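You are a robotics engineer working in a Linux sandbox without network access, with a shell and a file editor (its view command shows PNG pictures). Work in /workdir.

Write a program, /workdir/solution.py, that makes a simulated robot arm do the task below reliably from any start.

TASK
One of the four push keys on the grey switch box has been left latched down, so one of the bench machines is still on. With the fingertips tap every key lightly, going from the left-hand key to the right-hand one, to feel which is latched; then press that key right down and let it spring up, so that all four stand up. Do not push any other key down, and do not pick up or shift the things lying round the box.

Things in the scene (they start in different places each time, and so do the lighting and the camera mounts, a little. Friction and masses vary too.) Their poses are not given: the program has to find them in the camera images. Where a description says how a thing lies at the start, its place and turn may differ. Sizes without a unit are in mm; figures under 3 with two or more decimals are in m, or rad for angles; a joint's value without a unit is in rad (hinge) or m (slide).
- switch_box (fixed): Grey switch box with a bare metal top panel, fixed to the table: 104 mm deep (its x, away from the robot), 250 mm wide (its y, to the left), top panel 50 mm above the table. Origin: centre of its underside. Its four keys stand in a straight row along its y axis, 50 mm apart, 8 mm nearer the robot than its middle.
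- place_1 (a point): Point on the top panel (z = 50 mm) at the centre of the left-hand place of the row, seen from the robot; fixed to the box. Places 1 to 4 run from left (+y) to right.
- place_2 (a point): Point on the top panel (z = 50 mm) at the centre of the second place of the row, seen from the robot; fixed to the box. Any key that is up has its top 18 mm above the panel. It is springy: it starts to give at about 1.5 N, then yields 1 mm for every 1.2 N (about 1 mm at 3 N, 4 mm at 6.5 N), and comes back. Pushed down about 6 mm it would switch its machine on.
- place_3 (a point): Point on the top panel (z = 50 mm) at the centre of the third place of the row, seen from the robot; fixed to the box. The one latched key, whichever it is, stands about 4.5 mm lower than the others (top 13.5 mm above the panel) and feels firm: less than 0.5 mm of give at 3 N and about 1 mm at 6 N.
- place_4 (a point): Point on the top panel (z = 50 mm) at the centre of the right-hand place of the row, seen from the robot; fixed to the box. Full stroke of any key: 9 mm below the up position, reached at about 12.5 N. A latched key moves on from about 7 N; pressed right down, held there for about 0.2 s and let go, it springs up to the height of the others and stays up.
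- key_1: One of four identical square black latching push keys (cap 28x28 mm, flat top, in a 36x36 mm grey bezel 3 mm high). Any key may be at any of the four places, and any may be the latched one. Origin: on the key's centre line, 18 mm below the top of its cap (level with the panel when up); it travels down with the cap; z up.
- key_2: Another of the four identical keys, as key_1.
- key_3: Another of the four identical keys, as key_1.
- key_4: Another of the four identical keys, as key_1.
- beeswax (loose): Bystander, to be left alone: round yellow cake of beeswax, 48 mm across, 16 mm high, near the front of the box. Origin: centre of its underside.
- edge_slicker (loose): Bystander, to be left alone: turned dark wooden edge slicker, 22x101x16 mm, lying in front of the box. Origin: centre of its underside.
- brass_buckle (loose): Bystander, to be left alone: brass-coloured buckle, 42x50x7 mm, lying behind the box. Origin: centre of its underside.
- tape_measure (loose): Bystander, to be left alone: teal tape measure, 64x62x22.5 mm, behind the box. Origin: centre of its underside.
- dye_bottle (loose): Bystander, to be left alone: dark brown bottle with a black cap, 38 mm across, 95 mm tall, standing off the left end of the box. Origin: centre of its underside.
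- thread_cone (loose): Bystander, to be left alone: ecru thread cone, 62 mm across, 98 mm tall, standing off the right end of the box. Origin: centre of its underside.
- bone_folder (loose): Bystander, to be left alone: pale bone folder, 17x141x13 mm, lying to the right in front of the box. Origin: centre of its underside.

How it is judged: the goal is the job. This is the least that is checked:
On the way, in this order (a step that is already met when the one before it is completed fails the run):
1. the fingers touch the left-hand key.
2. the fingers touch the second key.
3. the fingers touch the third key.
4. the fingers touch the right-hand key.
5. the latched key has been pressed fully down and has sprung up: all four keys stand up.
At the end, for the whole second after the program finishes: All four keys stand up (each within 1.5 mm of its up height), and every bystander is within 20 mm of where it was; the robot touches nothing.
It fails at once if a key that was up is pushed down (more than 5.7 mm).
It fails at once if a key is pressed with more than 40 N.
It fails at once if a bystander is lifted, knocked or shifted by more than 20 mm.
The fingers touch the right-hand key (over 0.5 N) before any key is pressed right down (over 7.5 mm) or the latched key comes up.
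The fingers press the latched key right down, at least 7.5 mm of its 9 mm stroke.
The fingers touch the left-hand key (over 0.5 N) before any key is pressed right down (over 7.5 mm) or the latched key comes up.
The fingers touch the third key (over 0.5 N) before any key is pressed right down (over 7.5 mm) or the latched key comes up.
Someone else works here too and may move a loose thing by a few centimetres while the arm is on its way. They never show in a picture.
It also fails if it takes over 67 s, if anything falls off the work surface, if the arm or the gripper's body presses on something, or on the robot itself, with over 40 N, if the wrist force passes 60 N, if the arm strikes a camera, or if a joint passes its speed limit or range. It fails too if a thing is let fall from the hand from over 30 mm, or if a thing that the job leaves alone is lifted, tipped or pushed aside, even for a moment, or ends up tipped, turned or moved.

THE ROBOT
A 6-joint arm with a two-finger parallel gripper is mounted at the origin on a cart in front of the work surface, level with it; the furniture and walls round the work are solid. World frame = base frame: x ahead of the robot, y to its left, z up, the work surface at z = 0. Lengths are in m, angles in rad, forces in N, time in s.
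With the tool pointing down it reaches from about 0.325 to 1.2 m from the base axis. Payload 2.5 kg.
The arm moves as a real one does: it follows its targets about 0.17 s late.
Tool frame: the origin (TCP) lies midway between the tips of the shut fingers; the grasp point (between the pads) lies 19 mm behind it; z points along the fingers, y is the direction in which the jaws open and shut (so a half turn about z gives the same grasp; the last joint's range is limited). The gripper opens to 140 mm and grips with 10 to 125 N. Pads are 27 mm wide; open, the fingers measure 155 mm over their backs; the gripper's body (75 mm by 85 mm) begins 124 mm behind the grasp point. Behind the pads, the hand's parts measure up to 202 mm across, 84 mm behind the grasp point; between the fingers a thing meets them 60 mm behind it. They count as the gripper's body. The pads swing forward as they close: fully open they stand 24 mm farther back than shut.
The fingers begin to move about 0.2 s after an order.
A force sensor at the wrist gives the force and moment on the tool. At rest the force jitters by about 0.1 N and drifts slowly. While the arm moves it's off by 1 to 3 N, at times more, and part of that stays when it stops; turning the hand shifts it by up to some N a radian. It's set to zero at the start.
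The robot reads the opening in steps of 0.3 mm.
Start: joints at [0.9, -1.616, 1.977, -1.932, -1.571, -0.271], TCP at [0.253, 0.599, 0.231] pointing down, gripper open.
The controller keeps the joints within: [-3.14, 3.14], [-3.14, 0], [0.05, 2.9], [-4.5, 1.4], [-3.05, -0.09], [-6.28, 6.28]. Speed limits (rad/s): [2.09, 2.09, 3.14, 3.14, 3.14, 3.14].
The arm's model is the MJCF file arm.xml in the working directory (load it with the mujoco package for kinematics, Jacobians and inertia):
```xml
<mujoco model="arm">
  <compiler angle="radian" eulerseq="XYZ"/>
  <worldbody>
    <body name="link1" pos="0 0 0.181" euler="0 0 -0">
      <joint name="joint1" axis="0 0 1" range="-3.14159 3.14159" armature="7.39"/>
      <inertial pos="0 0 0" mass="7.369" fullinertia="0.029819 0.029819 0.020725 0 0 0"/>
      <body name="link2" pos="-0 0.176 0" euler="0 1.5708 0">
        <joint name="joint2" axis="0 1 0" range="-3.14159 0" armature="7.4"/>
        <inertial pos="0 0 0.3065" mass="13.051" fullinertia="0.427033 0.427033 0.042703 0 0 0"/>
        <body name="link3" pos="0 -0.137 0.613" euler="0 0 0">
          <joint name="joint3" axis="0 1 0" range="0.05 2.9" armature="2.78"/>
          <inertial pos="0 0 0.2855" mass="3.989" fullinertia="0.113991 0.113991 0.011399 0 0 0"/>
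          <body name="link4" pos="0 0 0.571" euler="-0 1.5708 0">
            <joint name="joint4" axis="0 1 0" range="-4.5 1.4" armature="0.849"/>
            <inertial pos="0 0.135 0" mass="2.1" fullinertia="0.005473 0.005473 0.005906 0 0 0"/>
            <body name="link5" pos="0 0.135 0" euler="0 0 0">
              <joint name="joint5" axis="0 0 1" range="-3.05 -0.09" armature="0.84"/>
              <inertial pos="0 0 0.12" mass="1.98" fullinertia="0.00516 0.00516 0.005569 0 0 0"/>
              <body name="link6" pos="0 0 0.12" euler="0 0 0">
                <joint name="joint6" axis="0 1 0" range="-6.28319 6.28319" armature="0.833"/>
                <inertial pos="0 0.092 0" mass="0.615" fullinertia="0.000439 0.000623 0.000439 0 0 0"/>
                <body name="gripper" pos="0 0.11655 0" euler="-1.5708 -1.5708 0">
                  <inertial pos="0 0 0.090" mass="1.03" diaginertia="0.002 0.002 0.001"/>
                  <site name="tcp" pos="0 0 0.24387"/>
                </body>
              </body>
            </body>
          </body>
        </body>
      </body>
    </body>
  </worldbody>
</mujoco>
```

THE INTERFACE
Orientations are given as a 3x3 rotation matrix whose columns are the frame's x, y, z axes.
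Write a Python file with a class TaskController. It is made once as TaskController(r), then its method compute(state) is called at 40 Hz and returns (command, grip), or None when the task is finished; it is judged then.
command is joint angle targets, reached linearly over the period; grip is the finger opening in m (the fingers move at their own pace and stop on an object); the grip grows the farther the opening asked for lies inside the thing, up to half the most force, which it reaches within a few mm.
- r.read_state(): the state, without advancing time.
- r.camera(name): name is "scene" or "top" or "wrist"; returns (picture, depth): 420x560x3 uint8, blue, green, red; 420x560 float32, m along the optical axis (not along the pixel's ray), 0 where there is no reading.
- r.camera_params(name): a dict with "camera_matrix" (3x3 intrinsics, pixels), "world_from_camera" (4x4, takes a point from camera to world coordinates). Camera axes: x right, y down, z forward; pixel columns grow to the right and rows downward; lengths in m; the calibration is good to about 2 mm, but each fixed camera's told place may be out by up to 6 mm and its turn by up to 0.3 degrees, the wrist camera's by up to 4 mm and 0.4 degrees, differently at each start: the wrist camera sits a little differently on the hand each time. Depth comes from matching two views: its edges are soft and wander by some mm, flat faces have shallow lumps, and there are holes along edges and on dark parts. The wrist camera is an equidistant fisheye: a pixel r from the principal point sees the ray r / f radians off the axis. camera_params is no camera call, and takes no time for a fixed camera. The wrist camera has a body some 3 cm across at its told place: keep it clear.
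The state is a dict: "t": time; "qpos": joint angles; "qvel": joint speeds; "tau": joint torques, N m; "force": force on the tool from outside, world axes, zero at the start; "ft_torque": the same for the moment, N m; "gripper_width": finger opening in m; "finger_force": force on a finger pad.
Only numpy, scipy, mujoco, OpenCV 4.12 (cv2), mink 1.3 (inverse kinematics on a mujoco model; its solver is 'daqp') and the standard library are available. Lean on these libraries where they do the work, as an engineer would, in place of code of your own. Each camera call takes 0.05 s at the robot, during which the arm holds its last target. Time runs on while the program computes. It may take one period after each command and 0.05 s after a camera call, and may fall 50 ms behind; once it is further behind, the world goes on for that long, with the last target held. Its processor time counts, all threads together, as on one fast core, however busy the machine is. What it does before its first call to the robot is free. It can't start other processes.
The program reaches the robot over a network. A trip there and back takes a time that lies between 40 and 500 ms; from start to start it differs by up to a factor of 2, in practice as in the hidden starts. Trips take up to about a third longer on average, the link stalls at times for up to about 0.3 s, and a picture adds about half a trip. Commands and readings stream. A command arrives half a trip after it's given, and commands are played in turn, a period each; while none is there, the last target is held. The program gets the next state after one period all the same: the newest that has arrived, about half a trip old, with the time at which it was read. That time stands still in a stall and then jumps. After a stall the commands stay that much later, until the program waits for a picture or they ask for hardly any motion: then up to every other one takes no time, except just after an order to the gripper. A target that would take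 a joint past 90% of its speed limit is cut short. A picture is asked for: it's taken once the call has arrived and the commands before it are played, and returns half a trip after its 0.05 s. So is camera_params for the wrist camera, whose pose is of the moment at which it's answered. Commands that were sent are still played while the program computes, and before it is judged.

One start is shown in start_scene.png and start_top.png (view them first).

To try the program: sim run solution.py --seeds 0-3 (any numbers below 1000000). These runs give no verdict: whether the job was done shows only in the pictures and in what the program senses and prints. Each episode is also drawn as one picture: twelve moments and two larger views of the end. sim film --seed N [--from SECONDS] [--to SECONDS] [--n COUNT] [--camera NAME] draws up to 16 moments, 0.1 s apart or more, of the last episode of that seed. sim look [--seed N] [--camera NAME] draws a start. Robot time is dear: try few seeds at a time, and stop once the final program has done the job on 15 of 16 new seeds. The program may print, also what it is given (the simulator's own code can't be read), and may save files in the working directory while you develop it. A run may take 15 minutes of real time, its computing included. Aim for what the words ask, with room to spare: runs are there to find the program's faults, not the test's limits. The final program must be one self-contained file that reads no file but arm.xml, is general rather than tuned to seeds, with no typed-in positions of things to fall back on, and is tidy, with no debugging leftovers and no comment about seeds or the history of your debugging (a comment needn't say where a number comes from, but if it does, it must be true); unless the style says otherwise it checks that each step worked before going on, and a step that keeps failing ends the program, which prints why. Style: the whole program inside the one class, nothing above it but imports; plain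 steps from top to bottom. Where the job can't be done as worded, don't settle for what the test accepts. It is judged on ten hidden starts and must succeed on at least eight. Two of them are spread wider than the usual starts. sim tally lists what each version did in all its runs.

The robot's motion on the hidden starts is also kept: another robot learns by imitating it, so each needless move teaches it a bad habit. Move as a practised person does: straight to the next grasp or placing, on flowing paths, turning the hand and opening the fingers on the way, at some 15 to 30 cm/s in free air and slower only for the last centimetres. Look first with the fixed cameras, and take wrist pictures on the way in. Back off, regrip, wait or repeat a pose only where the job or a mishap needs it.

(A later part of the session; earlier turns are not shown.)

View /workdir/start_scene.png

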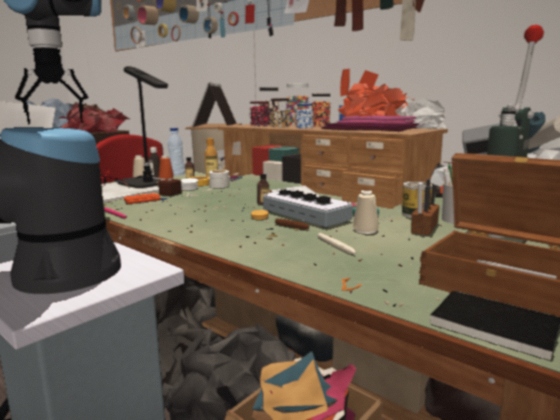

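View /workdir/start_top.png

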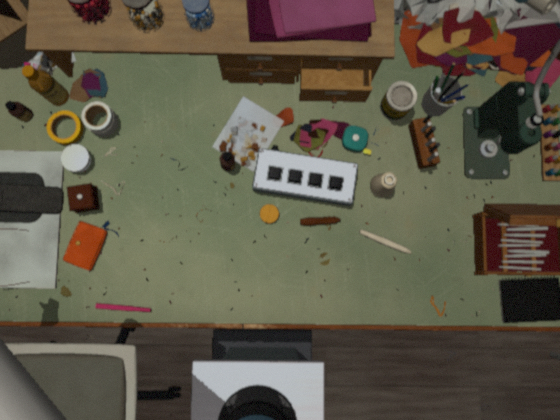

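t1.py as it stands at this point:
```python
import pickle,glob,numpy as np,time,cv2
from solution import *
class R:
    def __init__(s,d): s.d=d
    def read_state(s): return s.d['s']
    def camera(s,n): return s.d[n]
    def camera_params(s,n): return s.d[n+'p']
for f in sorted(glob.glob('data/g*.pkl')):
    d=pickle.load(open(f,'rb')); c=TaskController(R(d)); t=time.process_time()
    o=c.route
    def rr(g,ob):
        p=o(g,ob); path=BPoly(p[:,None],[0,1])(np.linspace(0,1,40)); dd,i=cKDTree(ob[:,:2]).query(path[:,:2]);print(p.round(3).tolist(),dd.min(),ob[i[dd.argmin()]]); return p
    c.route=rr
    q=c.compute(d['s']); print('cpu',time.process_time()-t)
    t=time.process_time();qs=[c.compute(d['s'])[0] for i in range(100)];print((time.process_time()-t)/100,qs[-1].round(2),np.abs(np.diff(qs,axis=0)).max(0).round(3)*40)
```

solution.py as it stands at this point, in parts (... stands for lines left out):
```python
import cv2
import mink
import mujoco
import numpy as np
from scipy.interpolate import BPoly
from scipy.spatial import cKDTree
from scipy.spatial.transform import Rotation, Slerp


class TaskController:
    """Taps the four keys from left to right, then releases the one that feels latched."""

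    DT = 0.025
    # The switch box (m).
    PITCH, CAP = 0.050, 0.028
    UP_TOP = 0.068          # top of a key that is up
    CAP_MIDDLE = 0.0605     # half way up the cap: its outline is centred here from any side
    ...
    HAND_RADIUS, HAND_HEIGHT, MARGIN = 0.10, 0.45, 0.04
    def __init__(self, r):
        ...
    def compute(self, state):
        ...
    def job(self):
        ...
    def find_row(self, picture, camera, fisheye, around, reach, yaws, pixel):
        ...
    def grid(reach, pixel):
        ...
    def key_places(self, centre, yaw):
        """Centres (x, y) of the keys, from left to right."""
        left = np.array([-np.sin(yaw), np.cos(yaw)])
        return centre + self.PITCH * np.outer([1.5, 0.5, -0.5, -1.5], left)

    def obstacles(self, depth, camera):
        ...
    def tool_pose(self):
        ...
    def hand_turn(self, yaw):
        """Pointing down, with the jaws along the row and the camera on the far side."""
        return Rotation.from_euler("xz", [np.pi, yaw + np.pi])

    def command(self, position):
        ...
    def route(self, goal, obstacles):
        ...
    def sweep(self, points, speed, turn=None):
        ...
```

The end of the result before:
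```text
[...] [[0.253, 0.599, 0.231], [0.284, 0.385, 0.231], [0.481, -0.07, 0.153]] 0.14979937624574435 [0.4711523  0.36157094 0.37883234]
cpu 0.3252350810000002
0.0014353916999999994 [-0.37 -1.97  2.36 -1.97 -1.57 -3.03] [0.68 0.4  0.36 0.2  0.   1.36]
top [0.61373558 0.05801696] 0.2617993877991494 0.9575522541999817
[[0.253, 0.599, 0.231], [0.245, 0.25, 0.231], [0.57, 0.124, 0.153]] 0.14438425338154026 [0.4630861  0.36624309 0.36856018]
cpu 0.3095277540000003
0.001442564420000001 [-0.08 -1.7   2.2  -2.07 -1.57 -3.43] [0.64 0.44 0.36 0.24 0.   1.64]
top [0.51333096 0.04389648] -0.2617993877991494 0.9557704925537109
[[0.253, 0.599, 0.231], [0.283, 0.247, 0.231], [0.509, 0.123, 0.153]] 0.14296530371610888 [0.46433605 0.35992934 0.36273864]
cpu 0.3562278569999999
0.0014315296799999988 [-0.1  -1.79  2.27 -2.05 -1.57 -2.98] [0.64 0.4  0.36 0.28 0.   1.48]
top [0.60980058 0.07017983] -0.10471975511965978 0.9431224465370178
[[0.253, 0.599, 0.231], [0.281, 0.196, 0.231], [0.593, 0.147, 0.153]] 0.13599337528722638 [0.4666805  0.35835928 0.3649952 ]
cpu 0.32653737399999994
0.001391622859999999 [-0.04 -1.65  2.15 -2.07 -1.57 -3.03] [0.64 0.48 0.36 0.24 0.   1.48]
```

```bash
cd /workdir; sed -i 's/\[np.pi, yaw + np.pi\]/[np.pi, yaw]/' solution.py; python3 t1.py | grep '^0.0'
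cat > exp.py <<'E'
import pickle,time
E
cat solution.py >> exp.py; cat >> exp.py <<'E'

    def probe(self, keys):
        for i,k in enumerate(keys):
            top=np.r_[k,0.071]
            if i==0: yield from self.sweep([self.target,top+[0,0,.04],top],0.15)
            else: yield from self.sweep([self.target,self.target+[0,0,.02],top+[0,0,.02],top],0.12)
            f0=[]
            for _ in range(16):
                yield self.command(top); f0.append(self.state['force'][2])
            f0=np.mean(f0[-4:]); z=.071
            while z>0.0625 and self.state['force'][2]-f0<1.5:
                z-=0.004*self.DT
                yield self.command(np.r_[k,z])
            for _ in range(16): yield self.command(self.target)
        yield from self.sweep([self.target,self.target+[0,0,.04]],0.12)
        for _ in range(16): yield self.command(self.target)
        pickle.dump((self.log,self.dbg,keys),open('data/e%d.pkl'%time.time_ns(),'wb'))
    log=[]
    def compute(self,state):
        self.state=state
        o=next(self.steps,None)
        self.log.append(np.r_[state['t'],self.target,self.tool_pose()[0],state['force'],state['gripper_width'],state['ft_torque']])
        return o
E
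sim run exp.py --seeds 0-1; python3 -c "import matplotlib"
```

```text
0.0014265797099999998 [-0.38 -1.98  2.36 -1.95 -1.57 -0.61] [0.68 0.4  0.32 0.2  0.   0.28]
0.0012865157700000006 [-0.39 -1.99  2.37 -1.94 -1.57 -0.33] [0.72 0.36 0.32 0.2  0.   0.16]
0.0012932036800000013 [-0.37 -1.97  2.36 -1.97 -1.57 -0.29] [0.68 0.4  0.36 0.2  0.   0.16]
0.0020891539999999998 [-0.08 -1.7   2.2  -2.07 -1.57 -0.36] [0.64 0.44 0.36 0.24 0.   0.24]
0.0013987903499999988 [-0.1  -1.79  2.27 -2.05 -1.57  0.16] [0.64 0.4  0.36 0.28 0.   0.36]
0.0014077760600000034 [-0.04 -1.65  2.15 -2.07 -1.57  0.03] [0.64 0.48 0.36 0.24 0.   0.44]
seed 0: ran (18.72 s, 0.1 s of it while the program computed)
  peaks (forces smoothed over 0.04 s; joint_speed as a share of its limit): {'wrist_N': 7.52, 'joint_speed': 0.33}
  printed:
    top [ 0.47859419 -0.18842   ] -0.3141592653589793 0.9403261542320251
    wrist [ 0.47333884 -0.19207804] -0.2879793265790644 0.7970794439315796
seed 1: ran (18.11 s, 0.09 s of it while the program computed)
  peaks (forces smoothed over 0.04 s; joint_speed as a share of its limit): {'wrist_N': 7.47, 'joint_speed': 0.31}
  printed:
    top [0.61373558 0.05801696] 0.2617993877991494 0.9575522541999817
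    wrist [0.61946077 0.0523405 ] 0.27052603405912107 0.9326269030570984
seed 0 drawn, picture: /workdir/pics/film_8_0.png
seed 1 drawn, picture: /workdir/pics/film_8_1.png
2 run
Traceback (most recent call last):
  File "<string>", line 1, in <module>
    import matplotlib
ModuleNotFoundError: No module named 'matplotlib'
```

```bash
cd /workdir; cat > pl.py <<'E'
import pickle,glob,numpy as np,cv2,sys
fs=sorted(glob.glob('data/e*.pkl'))[-int(sys.argv[1]):]
rows=[];w=[]
for f in fs:
    L,dbg,keys=pickle.load(open(f,'rb'));L=np.array(L)
    im=np.full((450,1800,3),255,np.uint8);t=L[:,0];t0=3.5
    X=((t-t0)/(t[-1]-t0)*1790)
    for z in range(58,81,2):
        y=int(440-(z-58)*20);cv2.line(im,(0,y),(1800,y),(220,220,220));cv2.putText(im,'%d / %dN'%(z,(z-62)),(0,y),0,.4,(0,0,0))
    for s in range(4,int(t[-1])+1): x=int((s-t0)/(t[-1]-t0)*1790);cv2.line(im,(x,0),(x,450),(220,220,220));cv2.putText(im,str(s),(x,448),0,.4,(0,0,0))
    for v,c in [(L[:,3]*1e3,(0,160,0)),(L[:,6]*1e3,(255,0,0)),(L[:,9]+62,(0,0,255))]:
        cv2.polylines(im,[np.c_[X,440-(v-58)*20].astype(np.int32)],False,c,1,cv2.LINE_AA)
    rows.append(im);w.append(dbg[0])
cv2.imwrite('a.png',np.vstack(rows));cv2.imwrite('b.png',np.hstack(w))
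E
python3 pl.py 2
```

View /workdir/a.png

View /workdir/b.png

View /workdir/pics/film_8_1.png

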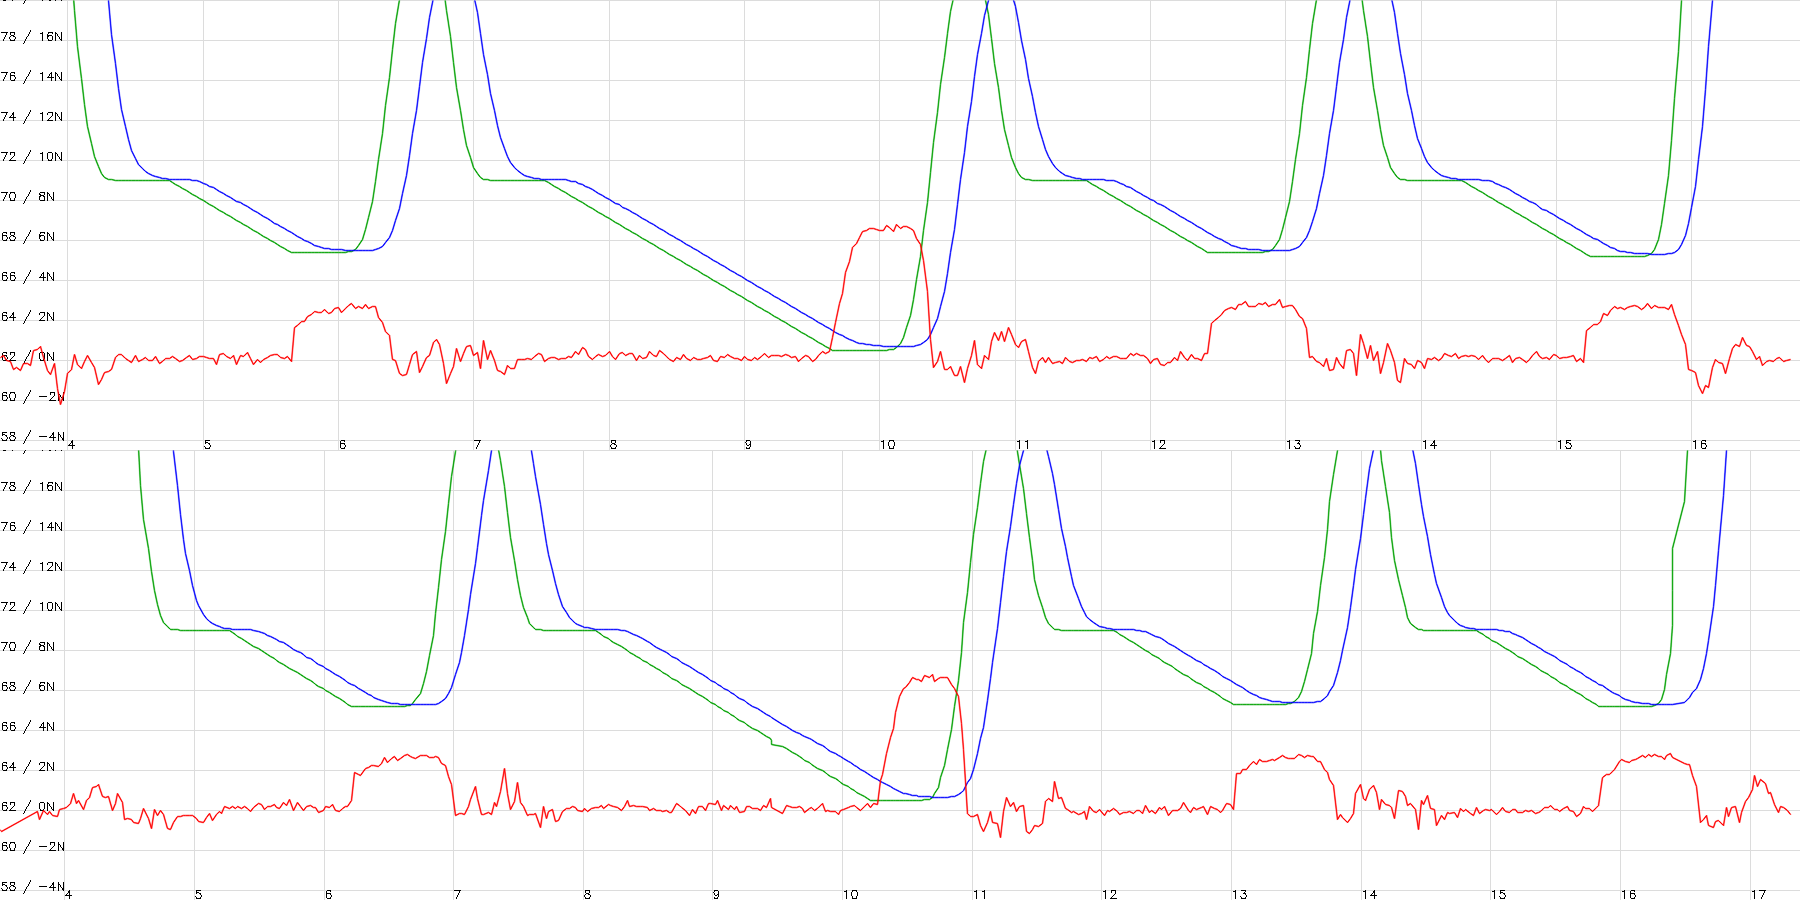

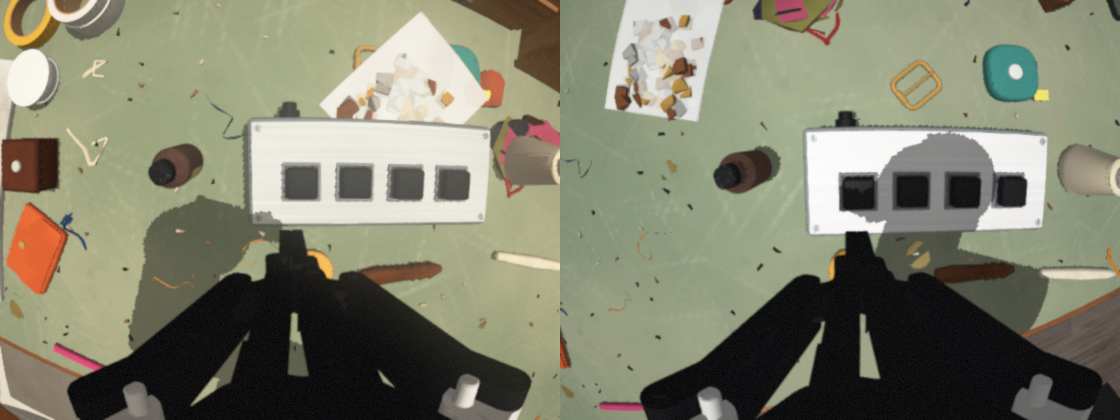

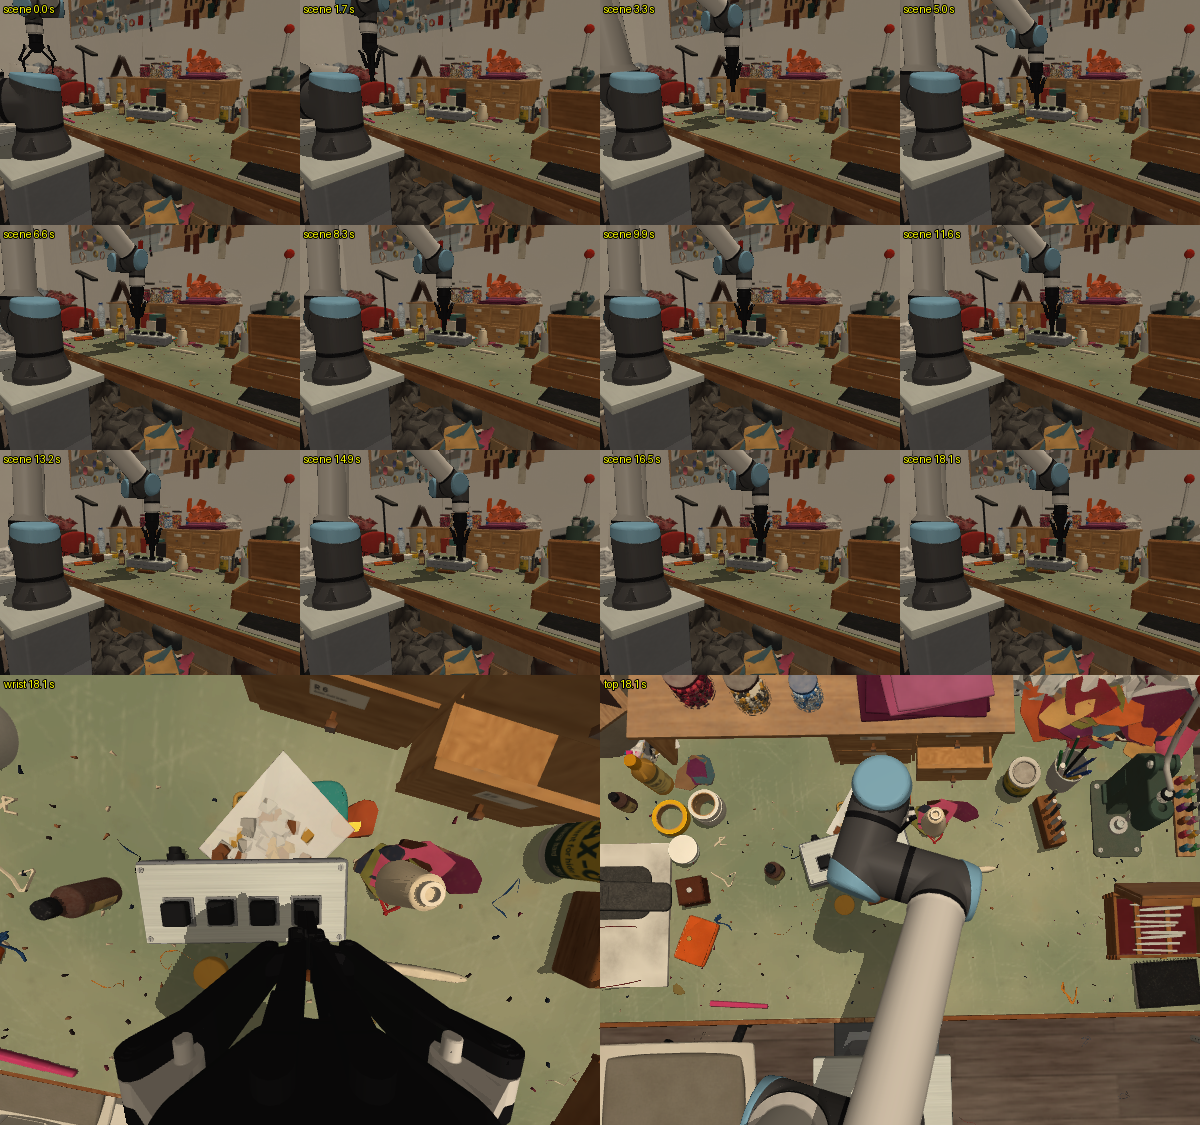

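```bash
cd /workdir; cat > solution.py <<'E'
import cv2
import mink
import mujoco
import numpy as np
from scipy.interpolate import BPoly
from scipy.spatial import cKDTree
from scipy.spatial.transform import Rotation, Slerp


class TaskController:
    """Taps the four keys from left to right, then releases the one that feels latched."""

    DT = 0.025
    TRIES = 3
    UP = np.array([0.0, 0.0, 1.0])
    # The keys (m).
    PITCH, CAP, STROKE = 0.050, 0.028, 0.009
    UP_TOP, LATCHED_TOP = 0.068, 0.0635
    CAP_MIDDLE = 0.0605  # at this height a cap's outline is centred from any side
    # Forces (N).
    TAP_FORCE, FULL_FORCE, MOST_FORCE = 2.0, 10.0, 32.0
    # For routing, the hand is an upright cylinder standing on the fingertips (m).
    HAND_RADIUS, HAND_HEIGHT, MARGIN = 0.10, 0.45, 0.04

    def __init__(self, r):
        self.r = r
        self.model = mujoco.MjModel.from_xml_path("arm.xml")
        self.data = mujoco.MjData(self.model)
        self.ik = mink.Configuration(self.model)
        self.ik_task = mink.FrameTask("tcp", "site", position_cost=1.0, orientation_cost=1.0)
        self.trace = []   # (fingertip height, upward force) of every reading
        self.zero = 0.0   # what the sensor reads as upward force in free air
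        self.sense(r.read_state())
        self.ik.update(self.state["qpos"])
        self.target = self.tip.copy()
        self.turn = Rotation.from_matrix(self.tool[:3, :3])
        self.steps = self.job()

    def compute(self, state):
        self.sense(state)
        try:
            return next(self.steps, None)
        except RuntimeError as why:
            print("Stopped:", why)
            self.steps = self.lift_clear()
            return next(self.steps)

    # ------------------------------------------------------------------ the job

    def job(self):
        # 1. From above, find the row of keys and the tall things on the way to it.
        wrist = self.r.camera_params("wrist")
        mount = np.linalg.inv(self.tool) @ wrist["world_from_camera"]
        centre, yaw, obstacles = self.look_from_above()

        # 2. Swing over to the left-hand key, shutting the fingers and lining them up on the way.
        ahead = np.array([np.cos(yaw), np.sin(yaw), 0.0])
        lookout = np.r_[self.key_places(centre, yaw)[0], self.UP_TOP + 0.085] - 0.025 * ahead
        jaws_along_row = Rotation.from_euler("xz", [np.pi, yaw])
        yield from self.sweep(self.route(lookout, obstacles), 0.28, 0.6, jaws_along_row)

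        # 3. Place the keys more exactly with the wrist camera.
        keys = self.key_places(*self.look_from_wrist(wrist["camera_matrix"], mount, centre, yaw))
        yield from self.wait_for(lambda: self.state["gripper_width"] < 0.003, "the fingers did not shut")

        # 4. Tap every key, from left to right.
        heights = []
        for key in keys:
            heights.append((yield from self.tap(key)))
        print("Key heights felt (mm):", np.round(1000 * np.array(heights), 1))

        # 5. The latched key is the only one that stands low.
        latched = int(np.argmin(heights))
        up_level = np.median(np.delete(heights, latched))
        low_level = up_level - (self.UP_TOP - self.LATCHED_TOP) / 2
        if np.sum(np.array(heights) < low_level) != 1:
            raise RuntimeError("the taps did not single out one latched key")

        # 6. Press it right down and let it up. If in doubt, feel it before pressing again.
        for _ in range(self.TRIES):
            if (yield from self.press(keys[latched], up_level)):
                break
            if (yield from self.tap(keys[latched])) > low_level:
                yield from self.lift_clear()
                break
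        else:
            raise RuntimeError(f"key {latched + 1} stays latched")
        print(f"Key {latched + 1} from the left was latched and has sprung up.")

    # ------------------------------------------------------------------ feeling

    def sense(self, state):
        """Takes in a reading: the pose of the tool and the force on it."""
        self.state = state
        self.data.qpos[:] = state["qpos"]
        mujoco.mj_kinematics(self.model, self.data)
        site = self.data.site("tcp")
        self.tool = np.vstack([np.c_[site.xmat.reshape(3, 3), site.xpos], [0, 0, 0, 1]])
        self.tip = self.tool[:3, 3]
        self.trace.append((self.tip[2], state["force"][2]))

    def push(self):
        return self.state["force"][2] - self.zero

    def tap(self, key):
        """Touches a key lightly and returns the height at which it resisted."""
        hover = np.r_[key, self.UP_TOP + 0.002]
        yield from self.hop(hover)
        yield from self.wait_for(lambda: np.linalg.norm(self.tip - hover) < 0.0025,
                                 "the fingers did not get to the key")
        free_air, height = [], self.tip[2]
        deadline = self.state["t"] + 8.0
        while self.state["t"] < deadline and self.tip[2] > self.LATCHED_TOP - 0.002:
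            z = self.target[2]
            if self.tip[2] > self.UP_TOP + 0.0007:
                free_air.append(self.state["force"][2])
                self.zero = np.median(free_air[-8:])
            if self.push() < self.TAP_FORCE:
                # Readings come late, so the target keeps only a short lead on the last one.
                # That bounds the force; the lead is shortest at the firm latched key.
                height = self.tip[2]
                lead = np.clip(height - self.LATCHED_TOP, 0.0, 0.0011) + 0.0004
                z = np.clip(height - lead, z - 0.008 * self.DT, z)
            elif self.tip[2] - z < 0.0008:
                return height
            yield self.command(np.r_[key, z])
        raise RuntimeError("no key was felt under the fingers")

    def press(self, key, up_level):
        """Pushes a key right down, lets it go, and tells whether it followed the fingers up."""
        bottom = np.r_[key, up_level - self.STROKE]
        yield from self.hop(np.r_[key, self.LATCHED_TOP + 0.002])
        yield from self.sweep([self.target, bottom], 0.02, 0.25)
        yield from self.wait_for(lambda: np.linalg.norm(self.tip - bottom) < 0.001
                                 and self.push() > self.FULL_FORCE, "the key did not go right down")
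        held = self.state["t"] + 0.2
        yield from self.wait_for(lambda: self.state["t"] > held, "the readings stopped")

        # Rise gently through the stroke, then on into free air without a stop.
        first = len(self.trace)
        speed = 0.0
        while self.target[2] < up_level:
            speed = min(speed + 0.1 * self.DT, 0.015)
            yield self.command(self.target + speed * self.DT * self.UP)
        yield from self.lift_clear(speed)

        # A key that stayed latched could not have pushed on the fingers above its top.
        z, force = np.array(self.trace[first:]).T
        above_latch = (z > up_level - 0.003) & (z < up_level - 0.0005)
        return above_latch.any() and np.median(force[above_latch]) - self.zero > self.TAP_FORCE

    # ------------------------------------------------------------------ seeing

    def look_from_above(self):
        camera = self.r.camera_params("top")
        matrix, pose = camera["camera_matrix"], camera["world_from_camera"]
        middle_of_view = pose[:2, 3] - pose[:2, 2] * pose[2, 3] / pose[2, 2]
        for _ in range(self.TRIES):
            picture, depth = self.r.camera("top")
            plan = self.plan_view(picture, matrix, pose, middle_of_view, 0.66, 0.003, fisheye=False)
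            shift, yaw, score = self.match_row(plan, 0.003, (0.36, 0.55), np.radians(np.arange(-48, 49, 3)))
            if score > 0.65:
                return middle_of_view + shift, yaw, self.tall_points(depth, matrix, pose)
        raise RuntimeError("the top camera does not show the row of keys")

    def look_from_wrist(self, matrix, mount, centre, rough_yaw):
        for _ in range(self.TRIES):
            picture, _ = self.r.camera("wrist")
            self.sense(self.r.read_state())
            plan = self.plan_view(picture, matrix, self.tool @ mount, centre, 0.145, 0.001, fisheye=True)
            shift, yaw, score = self.match_row(plan, 0.001, (0.053, 0.133),
                                               rough_yaw + np.radians(np.arange(-4, 5)))
            if score > 0.6:
                return centre + shift, yaw
        raise RuntimeError("the wrist camera does not show the row of keys")

    def plan_view(self, picture, matrix, pose, around, reach, pixel, fisheye):
        """The picture redrawn in world x and y at the height of the caps, with shadows evened out."""
        x, y = self.grid((reach, reach), pixel)
        world = np.dstack([x + around[0], y + around[1], np.full_like(x, self.CAP_MIDDLE)])
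        ray = (world - pose[:3, 3]) @ pose[:3, :3]
        radius = np.hypot(ray[..., 0], ray[..., 1]) + 1e-9
        scale = np.arctan2(radius, ray[..., 2]) / radius if fisheye else 1 / ray[..., 2]
        pixels = ray[..., :2] * scale[..., None] * np.diag(matrix)[:2] + matrix[:2, 2]
        grey = cv2.cvtColor(picture, cv2.COLOR_BGR2GRAY).astype(np.float32)
        plan = cv2.remap(grey, pixels.astype(np.float32), None, cv2.INTER_LINEAR)
        wider_than_key = np.ones((2 * round(0.022 / pixel) + 1,) * 2, np.uint8)
        return (plan + 10) / (cv2.morphologyEx(plan, cv2.MORPH_CLOSE, wider_than_key) + 10)

    def match_row(self, plan, pixel, reach, yaws):
        """Best match of four dark squares in a row: (shift from the plan's middle, yaw, score)."""
        x, y = self.grid((0.028, 0.108), pixel)
        from_key = np.maximum(np.abs(x), np.abs(np.abs(np.abs(y) - self.PITCH) - self.PITCH / 2))
        pattern = np.clip((from_key - self.CAP / 2) / 0.004 + 0.25, 0, 1).astype(np.float32)
        half = np.round(np.array(reach) / pixel).astype(int)
        matches = []
        for yaw in yaws:
            turn = Rotation.from_euler("z", yaw).as_matrix()[:2, :2]
            view = cv2.warpAffine(plan, np.c_[turn, len(plan) // 2 - turn @ half], tuple(2 * half + 1),
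                                  flags=cv2.INTER_LINEAR | cv2.WARP_INVERSE_MAP)
            _, score, _, corner = cv2.minMaxLoc(cv2.matchTemplate(view, pattern, cv2.TM_CCOEFF_NORMED))
            shift = np.array(corner) + np.array(pattern.shape[::-1]) // 2 - half
            matches.append((turn @ shift * pixel, yaw, score))
        return max(matches, key=lambda match: match[2])

    @staticmethod
    def grid(reach, pixel):
        return np.meshgrid(*[pixel * np.arange(-round(r / pixel), round(r / pixel) + 1) for r in reach])

    def key_places(self, centre, yaw):
        """Centres (x, y) of the keys, from left to right."""
        return centre + self.PITCH * np.outer([1.5, 0.5, -0.5, -1.5], [-np.sin(yaw), np.cos(yaw)])

    def tall_points(self, depth, matrix, pose):
        """Depth points at the height of the travelling hand, less blurred edges and the arm itself."""
        step = cv2.morphologyEx(depth, cv2.MORPH_GRADIENT, np.ones((3, 3), np.uint8))
        v, u = np.nonzero((depth > 0) & (step < 0.05))
        rays = np.c_[u, v, np.ones(len(u))] @ np.linalg.inv(matrix).T
        points = (rays * depth[v, u, None]) @ pose[:3, :3].T + pose[:3, 3]
        points = points[(points[:, 2] > 0.12) & (points[:, 2] < self.tip[2] + self.HAND_HEIGHT)]
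        joints = np.vstack([self.data.xpos, self.tip])
        arm = np.linspace(joints[:-1], joints[1:], 20).reshape(-1, 3)
        return points[cKDTree(arm).query(points, distance_upper_bound=0.14)[0] > 0.14]

    # ------------------------------------------------------------------ moving

    def command(self, position):
        """The order that puts the shut fingertips at this position."""
        self.target = np.array(position)
        rotation = mink.SO3.from_matrix(self.turn.as_matrix())
        self.ik_task.set_target(mink.SE3.from_rotation_and_translation(rotation, self.target))
        for _ in range(2):
            velocity = mink.solve_ik(self.ik, [self.ik_task], self.DT, "daqp", damping=1e-8)
            self.ik.integrate_inplace(velocity, self.DT)
        return self.ik.q, 0.0

    def guard(self):
        if np.linalg.norm(self.state["force"]) > self.MOST_FORCE:
            raise RuntimeError("the hand met something hard")

    def wait_for(self, condition, complaint):
        for _ in range(round(3.0 / self.DT)):
            if condition():
                return
            self.guard()
            yield self.command(self.target)
        raise RuntimeError(complaint)

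    def route(self, goal, obstacles):
        """Control points of the shortest bow to the goal that clears the obstacles and the base."""
        start = self.target
        tree = cKDTree(np.unique(np.round(obstacles[:, :2], 2), axis=0))
        side = np.cross(goal - start, self.UP)
        side /= np.linalg.norm(side)
        routes = []
        for along in np.linspace(0.3, 0.8, 6):
            for bow in np.linspace(-0.3, 0.3, 31):
                via = start + along * (goal - start) + bow * side
                via[2] = start[2]
                path = self.bezier([start, via, goal], 40)
                crowding = np.maximum(self.HAND_RADIUS + self.MARGIN - tree.query(path[:, :2])[0], 0)
                cramping = np.maximum(0.37 - np.linalg.norm(path[:, :2], axis=1), 0)
                length = np.linalg.norm(np.diff(path, axis=0), axis=1).sum()
                routes.append((length + 2 * (crowding.sum() + cramping.sum()), [start, via, goal]))
        return min(routes, key=lambda route: route[0])[1]

    def hop(self, goal):
        """Arcs to a point and comes straight down on it, first lifting off if on a key."""
        start = self.target
        if start[2] > self.UP_TOP + 0.01:
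            points = [start, np.r_[goal[:2], (start[2] + goal[2]) / 2], goal]
        else:
            rise = min(0.006 + 0.25 * np.linalg.norm(goal - start), 0.028) * self.UP
            points = [start, start + rise, goal + rise, goal]
        yield from self.sweep(points, 0.22, 0.35)

    def lift_clear(self, speed=0.0):
        """Rises some 4 cm, easing from the present upward speed to rest."""
        start, duration = self.target, 0.7
        rise = BPoly.from_derivatives([0, duration], [[0, speed, 0], [0.04, 0, 0]])
        for height in rise(np.linspace(0, duration, round(duration / self.DT) + 1)[1:]):
            yield self.command(start + height * self.UP)

    def sweep(self, points, speed, ramp, turn=None):
        """Follows a Bezier curve, easing in and out over `ramp` seconds and turning the hand."""
        path = self.bezier(points, 200)
        run = np.r_[0, np.cumsum(np.linalg.norm(np.diff(path, axis=0), axis=1))]
        t = np.arange(self.DT / 2, max(run[-1] / speed, ramp) + ramp, self.DT)
        pace = np.sin(np.pi / 2 * np.minimum(np.minimum(t, t[::-1]) / ramp, 1)) ** 2
        turning = Slerp([0, 1], Rotation.concatenate([self.turn, self.turn if turn is None else turn]))
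        for done in np.minimum(np.cumsum(pace) / pace.sum(), 1):
            self.guard()
            self.turn = turning(done)
            yield self.command([np.interp(done * run[-1], run, axis) for axis in path.T])

    @staticmethod
    def bezier(points, count):
        return BPoly(np.array(points)[:, None], [0, 1])(np.linspace(0, 1, count))
E
cat > mk.sh <<'X'
cp solution.py exp.py; sed -i '1i import pickle,time' exp.py; cat >> exp.py <<'E'

    log=[]; _c=compute; _p=plan_view; _m=match_row
    def plan_view(self,picture,*a,**k):
        self.dbg=(picture,a); return self._p(picture,*a,**k)
    def match_row(self,*a):
        o=self._m(*a); print('match',o); return o
    def compute(self,state):
        o=self._c(state)
        self.log.append(np.r_[state['t'],self.target,self.tip,state['force'],state['gripper_width'],state['ft_torque']])
        if o is None: pickle.dump((self.log,self.dbg,None),open('data/e%d.pkl'%time.time_ns(),'wb'))
        return o
E
X
sh mk.sh
cat > t1.py <<'E'
import pickle,glob,numpy as np,time,cv2
from exp import *
class R:
    def __init__(s,d): s.d=d
    def read_state(s): return s.d['s']
    def camera(s,n): return s.d[n]
    def camera_params(s,n): return s.d[n+'p']
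for f in sorted(glob.glob('data/g*.pkl')):
    d=pickle.load(open(f,'rb')); c=TaskController(R(d)); t=time.process_time()
    q=c.compute(d['s']); print('cpu',time.process_time()-t)
for f,ce,yaw in zip(sorted(glob.glob('data/e*.pkl'))[:2],[(.6137,.058),(.4786,-.1884)],[.2618,-.314]):
    L,(im,cam),k=pickle.load(open(f,'rb'))
    p=c.plan_view(im,cam['camera_matrix'],cam['world_from_camera'],np.array(ce),.145,.001,True)
    c.match_row(p,.001,(.053,.133),yaw+np.radians(np.arange(-4,5)))
E
python3 t1.py
```

```text
match (array([-0.0080711 , -0.13260414]), np.float64(0.05235987755982989), 0.9445730447769165)
cpu 0.2895148430000001
match (array([-0.06610869, -0.1646288 ]), np.float64(-0.3141592653589793), 0.9409149289131165)
cpu 0.421161393
match (array([-0.0426494 , -0.11280527]), np.float64(-0.2617993877991494), 0.9249929189682007)
cpu 0.4102809689999998
match (array([0.10384814, 0.09926008]), np.float64(0.2617993877991494), 0.9595023393630981)
cpu 0.4095404359999999
match (array([-0.03486989,  0.0900949 ]), np.float64(-0.2617993877991494), 0.9559391140937805)
cpu 0.42382623699999966
match (array([0.07488471, 0.10977377]), np.float64(-0.10471975511965978), 0.943694531917572)
cpu 0.4177882020000001
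match (array([ 0.00567544, -0.0057262 ]), np.float64(0.2618), 0.9328173995018005)
match (array([-0.00433015, -0.0039051 ]), np.float64(-0.2965467074800567), 0.9249764680862427)
```

```bash
cd /workdir; sim run exp.py --seeds 2-4; python3 pl.py 3
```

View /workdir/a.png

```text
seed 2: ran (14.6 s, 0.08 s of it while the program computed)
  peaks (forces smoothed over 0.04 s; joint_speed as a share of its limit): {'wrist_N': 13.98, 'joint_speed': 0.33}
  printed:
    match (array([-0.0426494 , -0.11280527]), np.float64(-0.2617993877991494), 0.9251037836074829)
    match (array([-0.00484887, -0.0029135 ]), np.float64(-0.24434609527920612), 0.8759904503822327)
    Key heights felt (mm): [67.8 68.  68.3 63.4]
    Key 4 from the left was latched and has sprung up.
seed 3: ran (14.52 s, 0.1 s of it while the program computed)
  peaks (forces smoothed over 0.04 s; joint_speed as a share of its limit): {'wrist_N': 13.71, 'joint_speed': 0.33}
  printed:
    match (array([-0.0080711 , -0.13260414]), np.float64(0.05235987755982989), 0.9448014497756958)
    match (array([0.00078929, 0.00404685]), np.float64(0.05235987755982989), 0.9412239789962769)
    Key heights felt (mm): [68.  68.  68.1 63.3]
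    Key 4 from the left was latched and has sprung up.
seed 4: ran (14.38 s, 0.09 s of it while the program computed)
  peaks (forces smoothed over 0.04 s; joint_speed as a share of its limit): {'wrist_N': 13.74, 'joint_speed': 0.31}
  printed:
    match (array([-0.03486989,  0.0900949 ]), np.float64(-0.2617993877991494), 0.9561356902122498)
    match (array([ 0.01210875, -0.00117398]), np.float64(-0.2617993877991494), 0.9331420063972473)
    Key heights felt (mm): [68.2 68.2 63.3 67.9]
    Key 3 from the left was latched and has sprung up.
seed 2 drawn, picture: /workdir/pics/film_11_2.png
seed 3 drawn, picture: /workdir/pics/film_11_3.png
seed 4 drawn, picture: /workdir/pics/film_11_4.png
3 run
```

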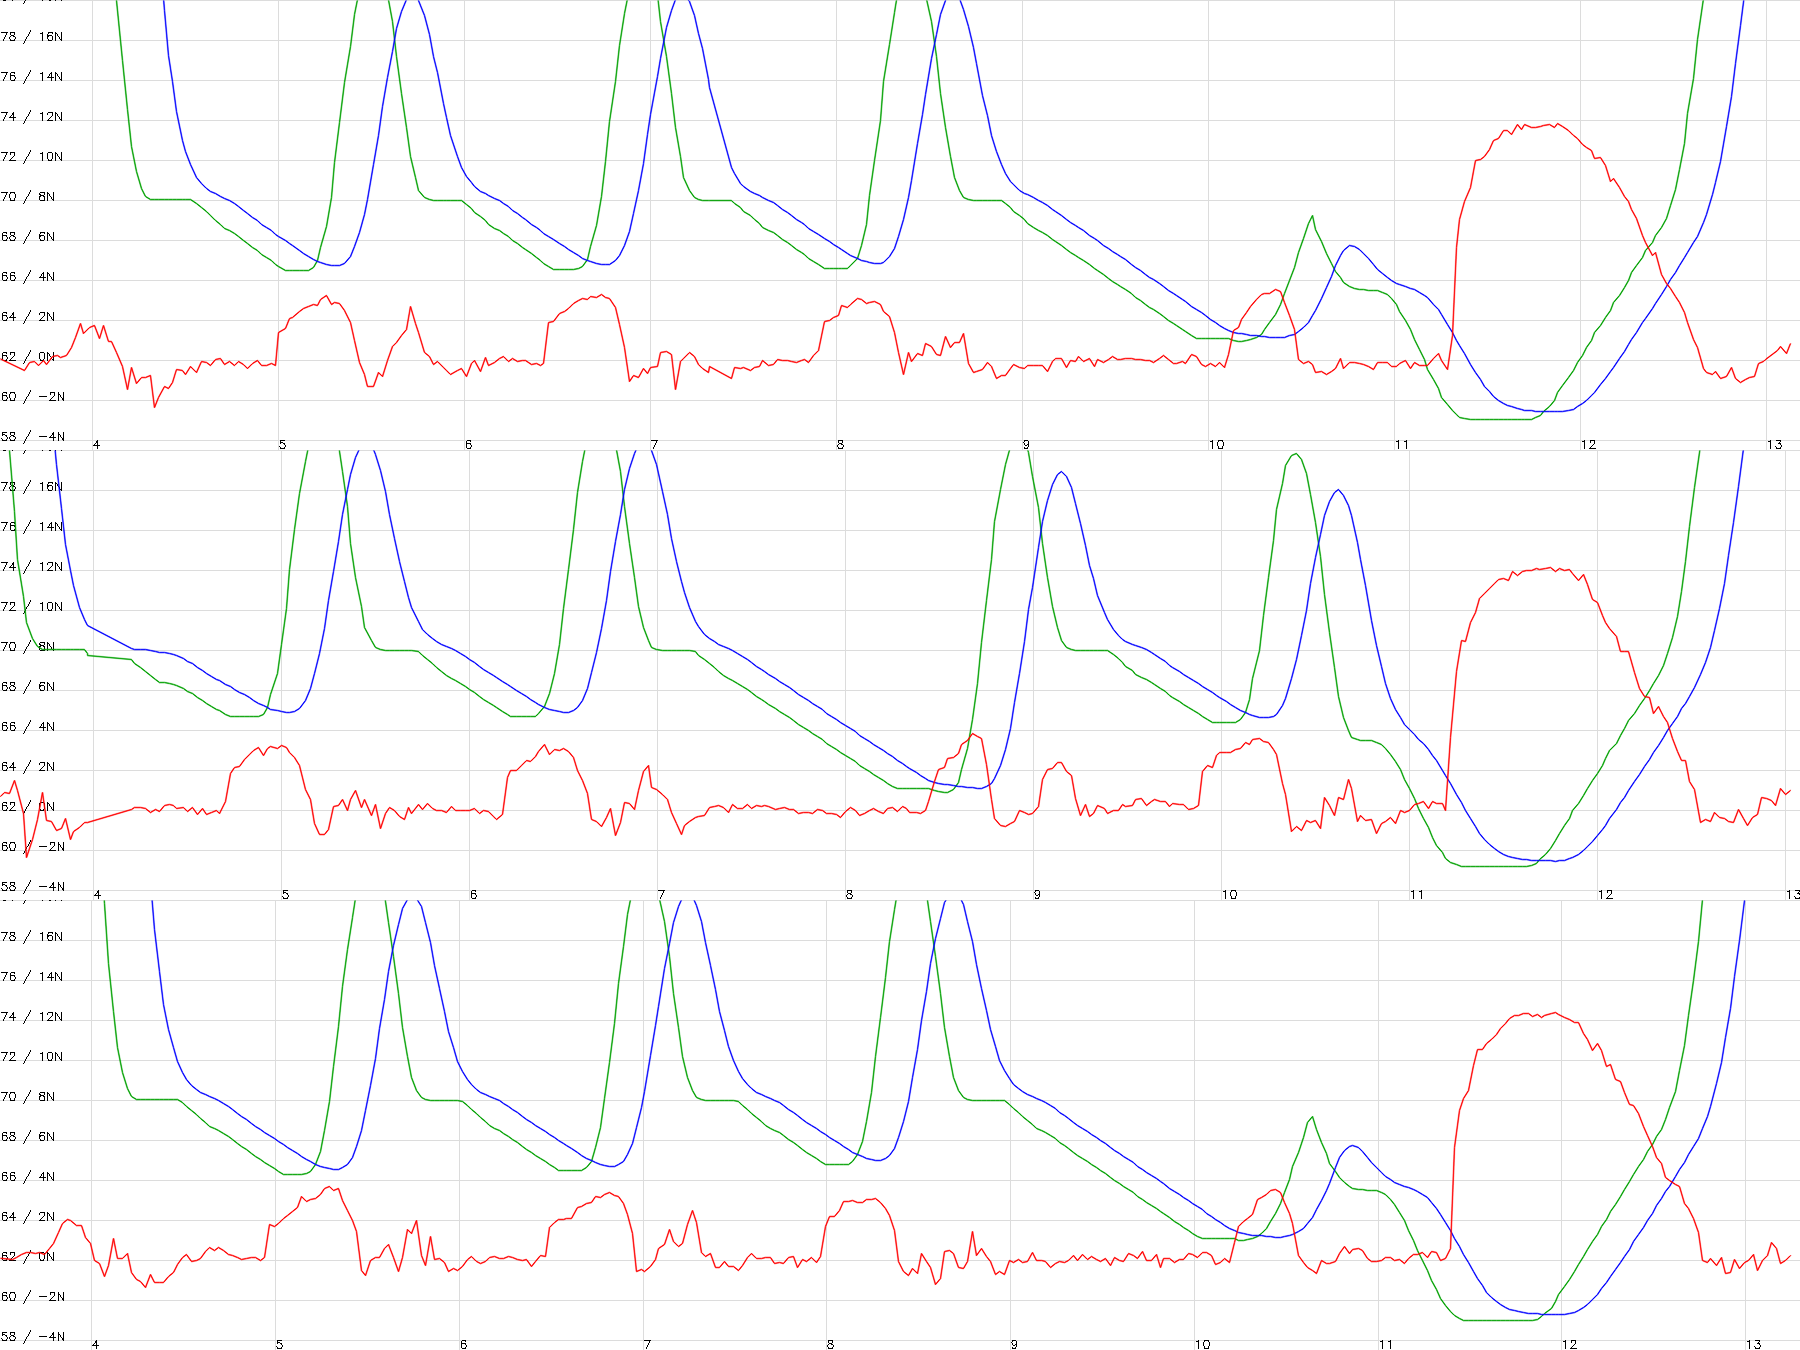

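```bash
cd /workdir; python3 - <<'E'
s=open('solution.py').read()
s=s.replace("bottom = np.r_[key, up_level - self.STROKE]\n","bottom = np.r_[key, up_level - self.STROKE - 0.0002]  # the arm gives a little, too\n")
s=s.replace("self.LATCHED_TOP + 0.002])\n        yield from self.sweep","self.LATCHED_TOP + 0.003])\n        yield from self.sweep")
s=s.replace("""lambda: np.linalg.norm(self.tip - bottom) < 0.001
                                 and self.push() > self.FULL_FORCE, "the key did not go right down")""","""lambda: self.tip[2] < bottom[2] + 0.0012 and self.push() > self.FULL_FORCE,
                                 "the key did not go right down")""")
s=s.replace('''"""Arcs to a point and comes straight down on it, first lifting off if on a key."""
        start = self.target
        if start[2] > self.UP_TOP + 0.01:
''','''"""Goes to a point just above a key, in an arc if coming from another key."""
        start = self.target
        across = np.linalg.norm((goal - start)[:2])
        if start[2] > self.UP_TOP + 0.01 or across < self.CAP / 2:
''')
s=s.replace("0.25 * np.linalg.norm(goal - start)","0.25 * across")
open('solution.py','w').write(s)
E
sim film --seed 4 --from 2.5 --to 13.4 --n 12 --camera wrist; sim run solution.py --seeds 100-103
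```

```text
picture: /workdir/pics/part_0_4.png
seed 100: ran (15.37 s, 0.07 s of it while the program computed)
  peaks (forces smoothed over 0.04 s; joint_speed as a share of its limit): {'wrist_N': 14.05, 'joint_speed': 0.33}
  printed:
    Key heights felt (mm): [63.3 68.  68.2 68.2]
    Key 1 from the left was latched and has sprung up.
seed 101: ran (15.42 s, 0.08 s of it while the program computed)
  peaks (forces smoothed over 0.04 s; joint_speed as a share of its limit): {'wrist_N': 16.05, 'joint_speed': 0.36}
  printed:
    Key heights felt (mm): [68.1 63.4 68.2 67.5]
    Key 2 from the left was latched and has sprung up.
seed 102: ran (15.06 s, 0.07 s of it while the program computed)
  peaks (forces smoothed over 0.04 s; joint_speed as a share of its limit): {'wrist_N': 16.43, 'joint_speed': 0.31}
  printed:
    Key heights felt (mm): [63.3 67.8 68.  68. ]
    Key 1 from the left was latched and has sprung up.
seed 103: ran (14.51 s, 0.08 s of it while the program computed)
  peaks (forces smoothed over 0.04 s; joint_speed as a share of its limit): {'wrist_N': 19.66, 'joint_speed': 0.34}
  printed:
    Key heights felt (mm): [68.2 67.8 63.3 67.7]
    Key 3 from the left was latched and has sprung up.
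seed 100 drawn, picture: /workdir/pics/film_15_100.png
seed 101 drawn, picture: /workdir/pics/film_15_101.png
seed 102 drawn, picture: /workdir/pics/film_15_102.png
seed 103 drawn, picture: /workdir/pics/film_15_103.png
4 run
```

View /workdir/pics/part_0_4.png

View /workdir/pics/film_15_102.png

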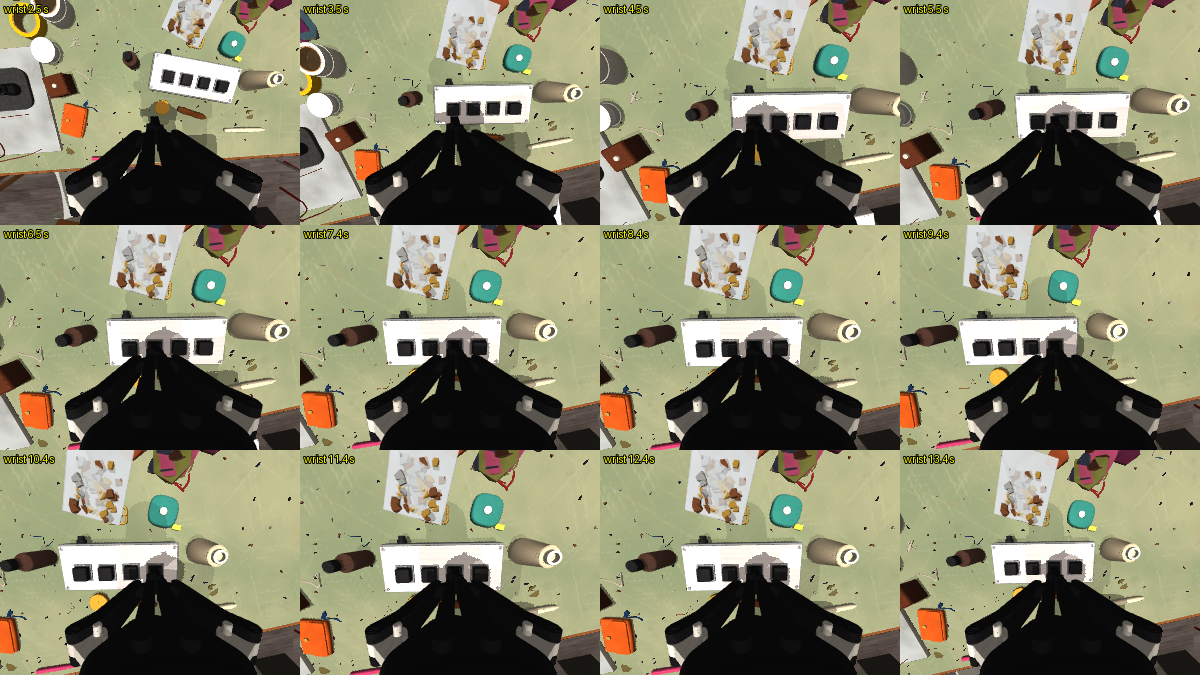

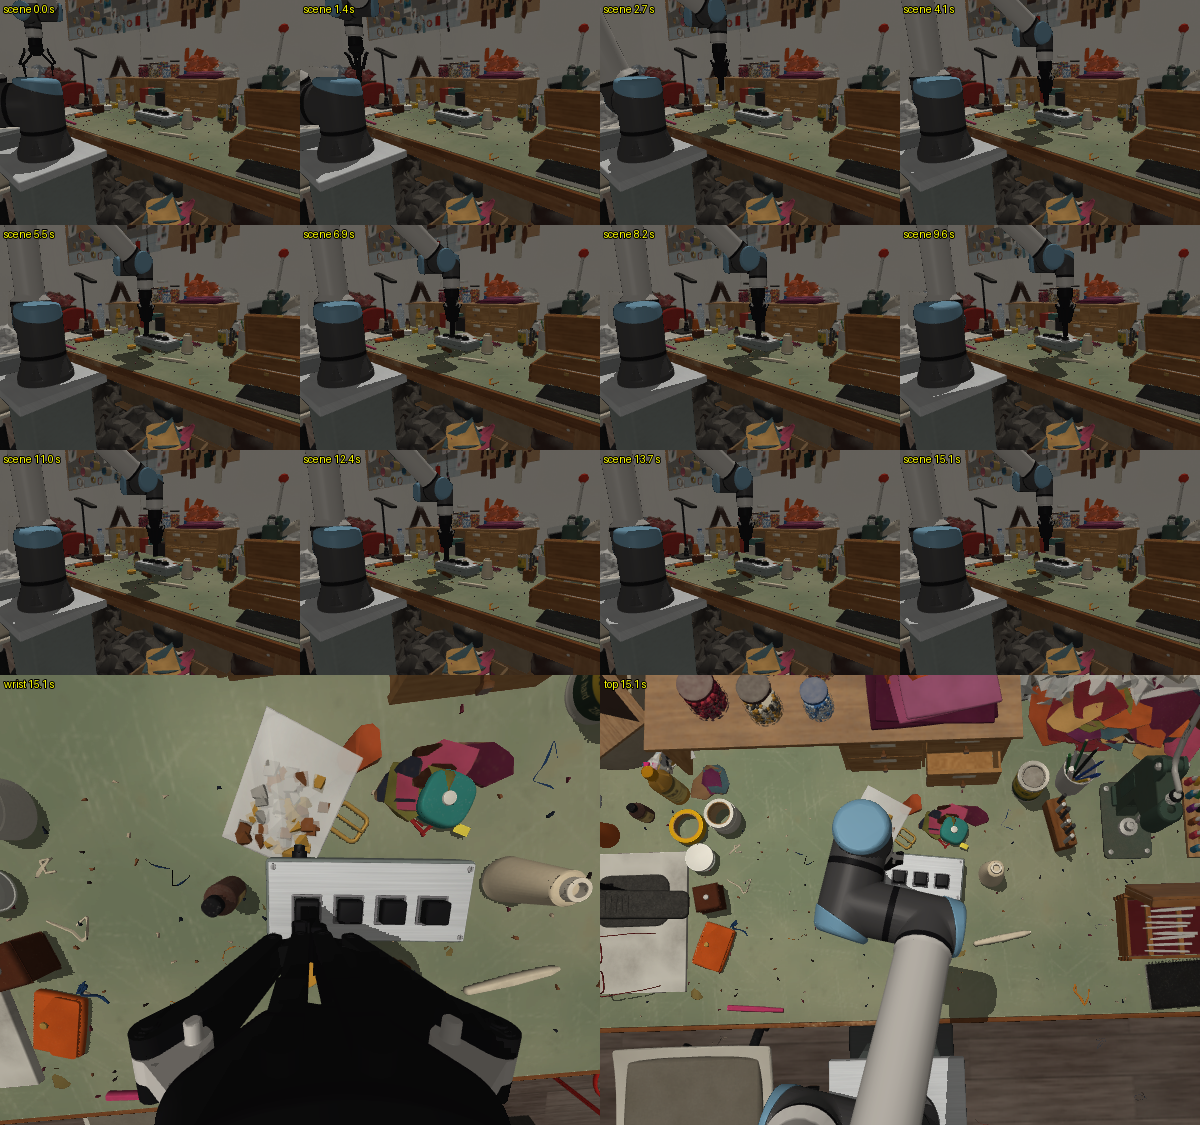

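```bash
cd /workdir; sim run solution.py --seeds 104-109 | grep -v drawn
```

```text
seed 104: ran (15.11 s, 0.08 s of it while the program computed)
  peaks (forces smoothed over 0.04 s; joint_speed as a share of its limit): {'wrist_N': 15.25, 'joint_speed': 0.32}
  printed:
    Key heights felt (mm): [68.3 63.3 67.9 68. ]
    Key 2 from the left was latched and has sprung up.
seed 105: ran (14.89 s, 0.09 s of it while the program computed)
  peaks (forces smoothed over 0.04 s; joint_speed as a share of its limit): {'wrist_N': 13.92, 'joint_speed': 0.31}
  printed:
    Key heights felt (mm): [68.1 63.4 68.2 68. ]
    Key 2 from the left was latched and has sprung up.
seed 106: ran (15.12 s, 0.09 s of it while the program computed)
  peaks (forces smoothed over 0.04 s; joint_speed as a share of its limit): {'wrist_N': 15.64, 'joint_speed': 0.32}
  printed:
    Key heights felt (mm): [63.3 68.1 68.3 68. ]
    Key 1 from the left was latched and has sprung up.
seed 107: ran (14.49 s, 0.09 s of it while the program computed)
  peaks (forces smoothed over 0.04 s; joint_speed as a share of its limit): {'wrist_N': 13.93, 'joint_speed': 0.34}
  printed:
    Key heights felt (mm): [68.4 68.2 68.  63.3]
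    Key 4 from the left was latched and has sprung up.
seed 108: ran (14.01 s, 0.06 s of it while the program computed)
  peaks (forces smoothed over 0.04 s; joint_speed as a share of its limit): {'wrist_N': 22.46, 'joint_speed': 0.32}
  printed:
    Key heights felt (mm): [67.8 68.  63.4 68.1]
    Key 3 from the left was latched and has sprung up.
seed 109: ran (15.26 s, 0.07 s of it while the program computed)
  peaks (forces smoothed over 0.04 s; joint_speed as a share of its limit): {'wrist_N': 17.0, 'joint_speed': 0.32}
  printed:
    Key heights felt (mm): [67.9 63.4 68.2 67.8]
    Key 2 from the left was latched and has sprung up.
6 run
```

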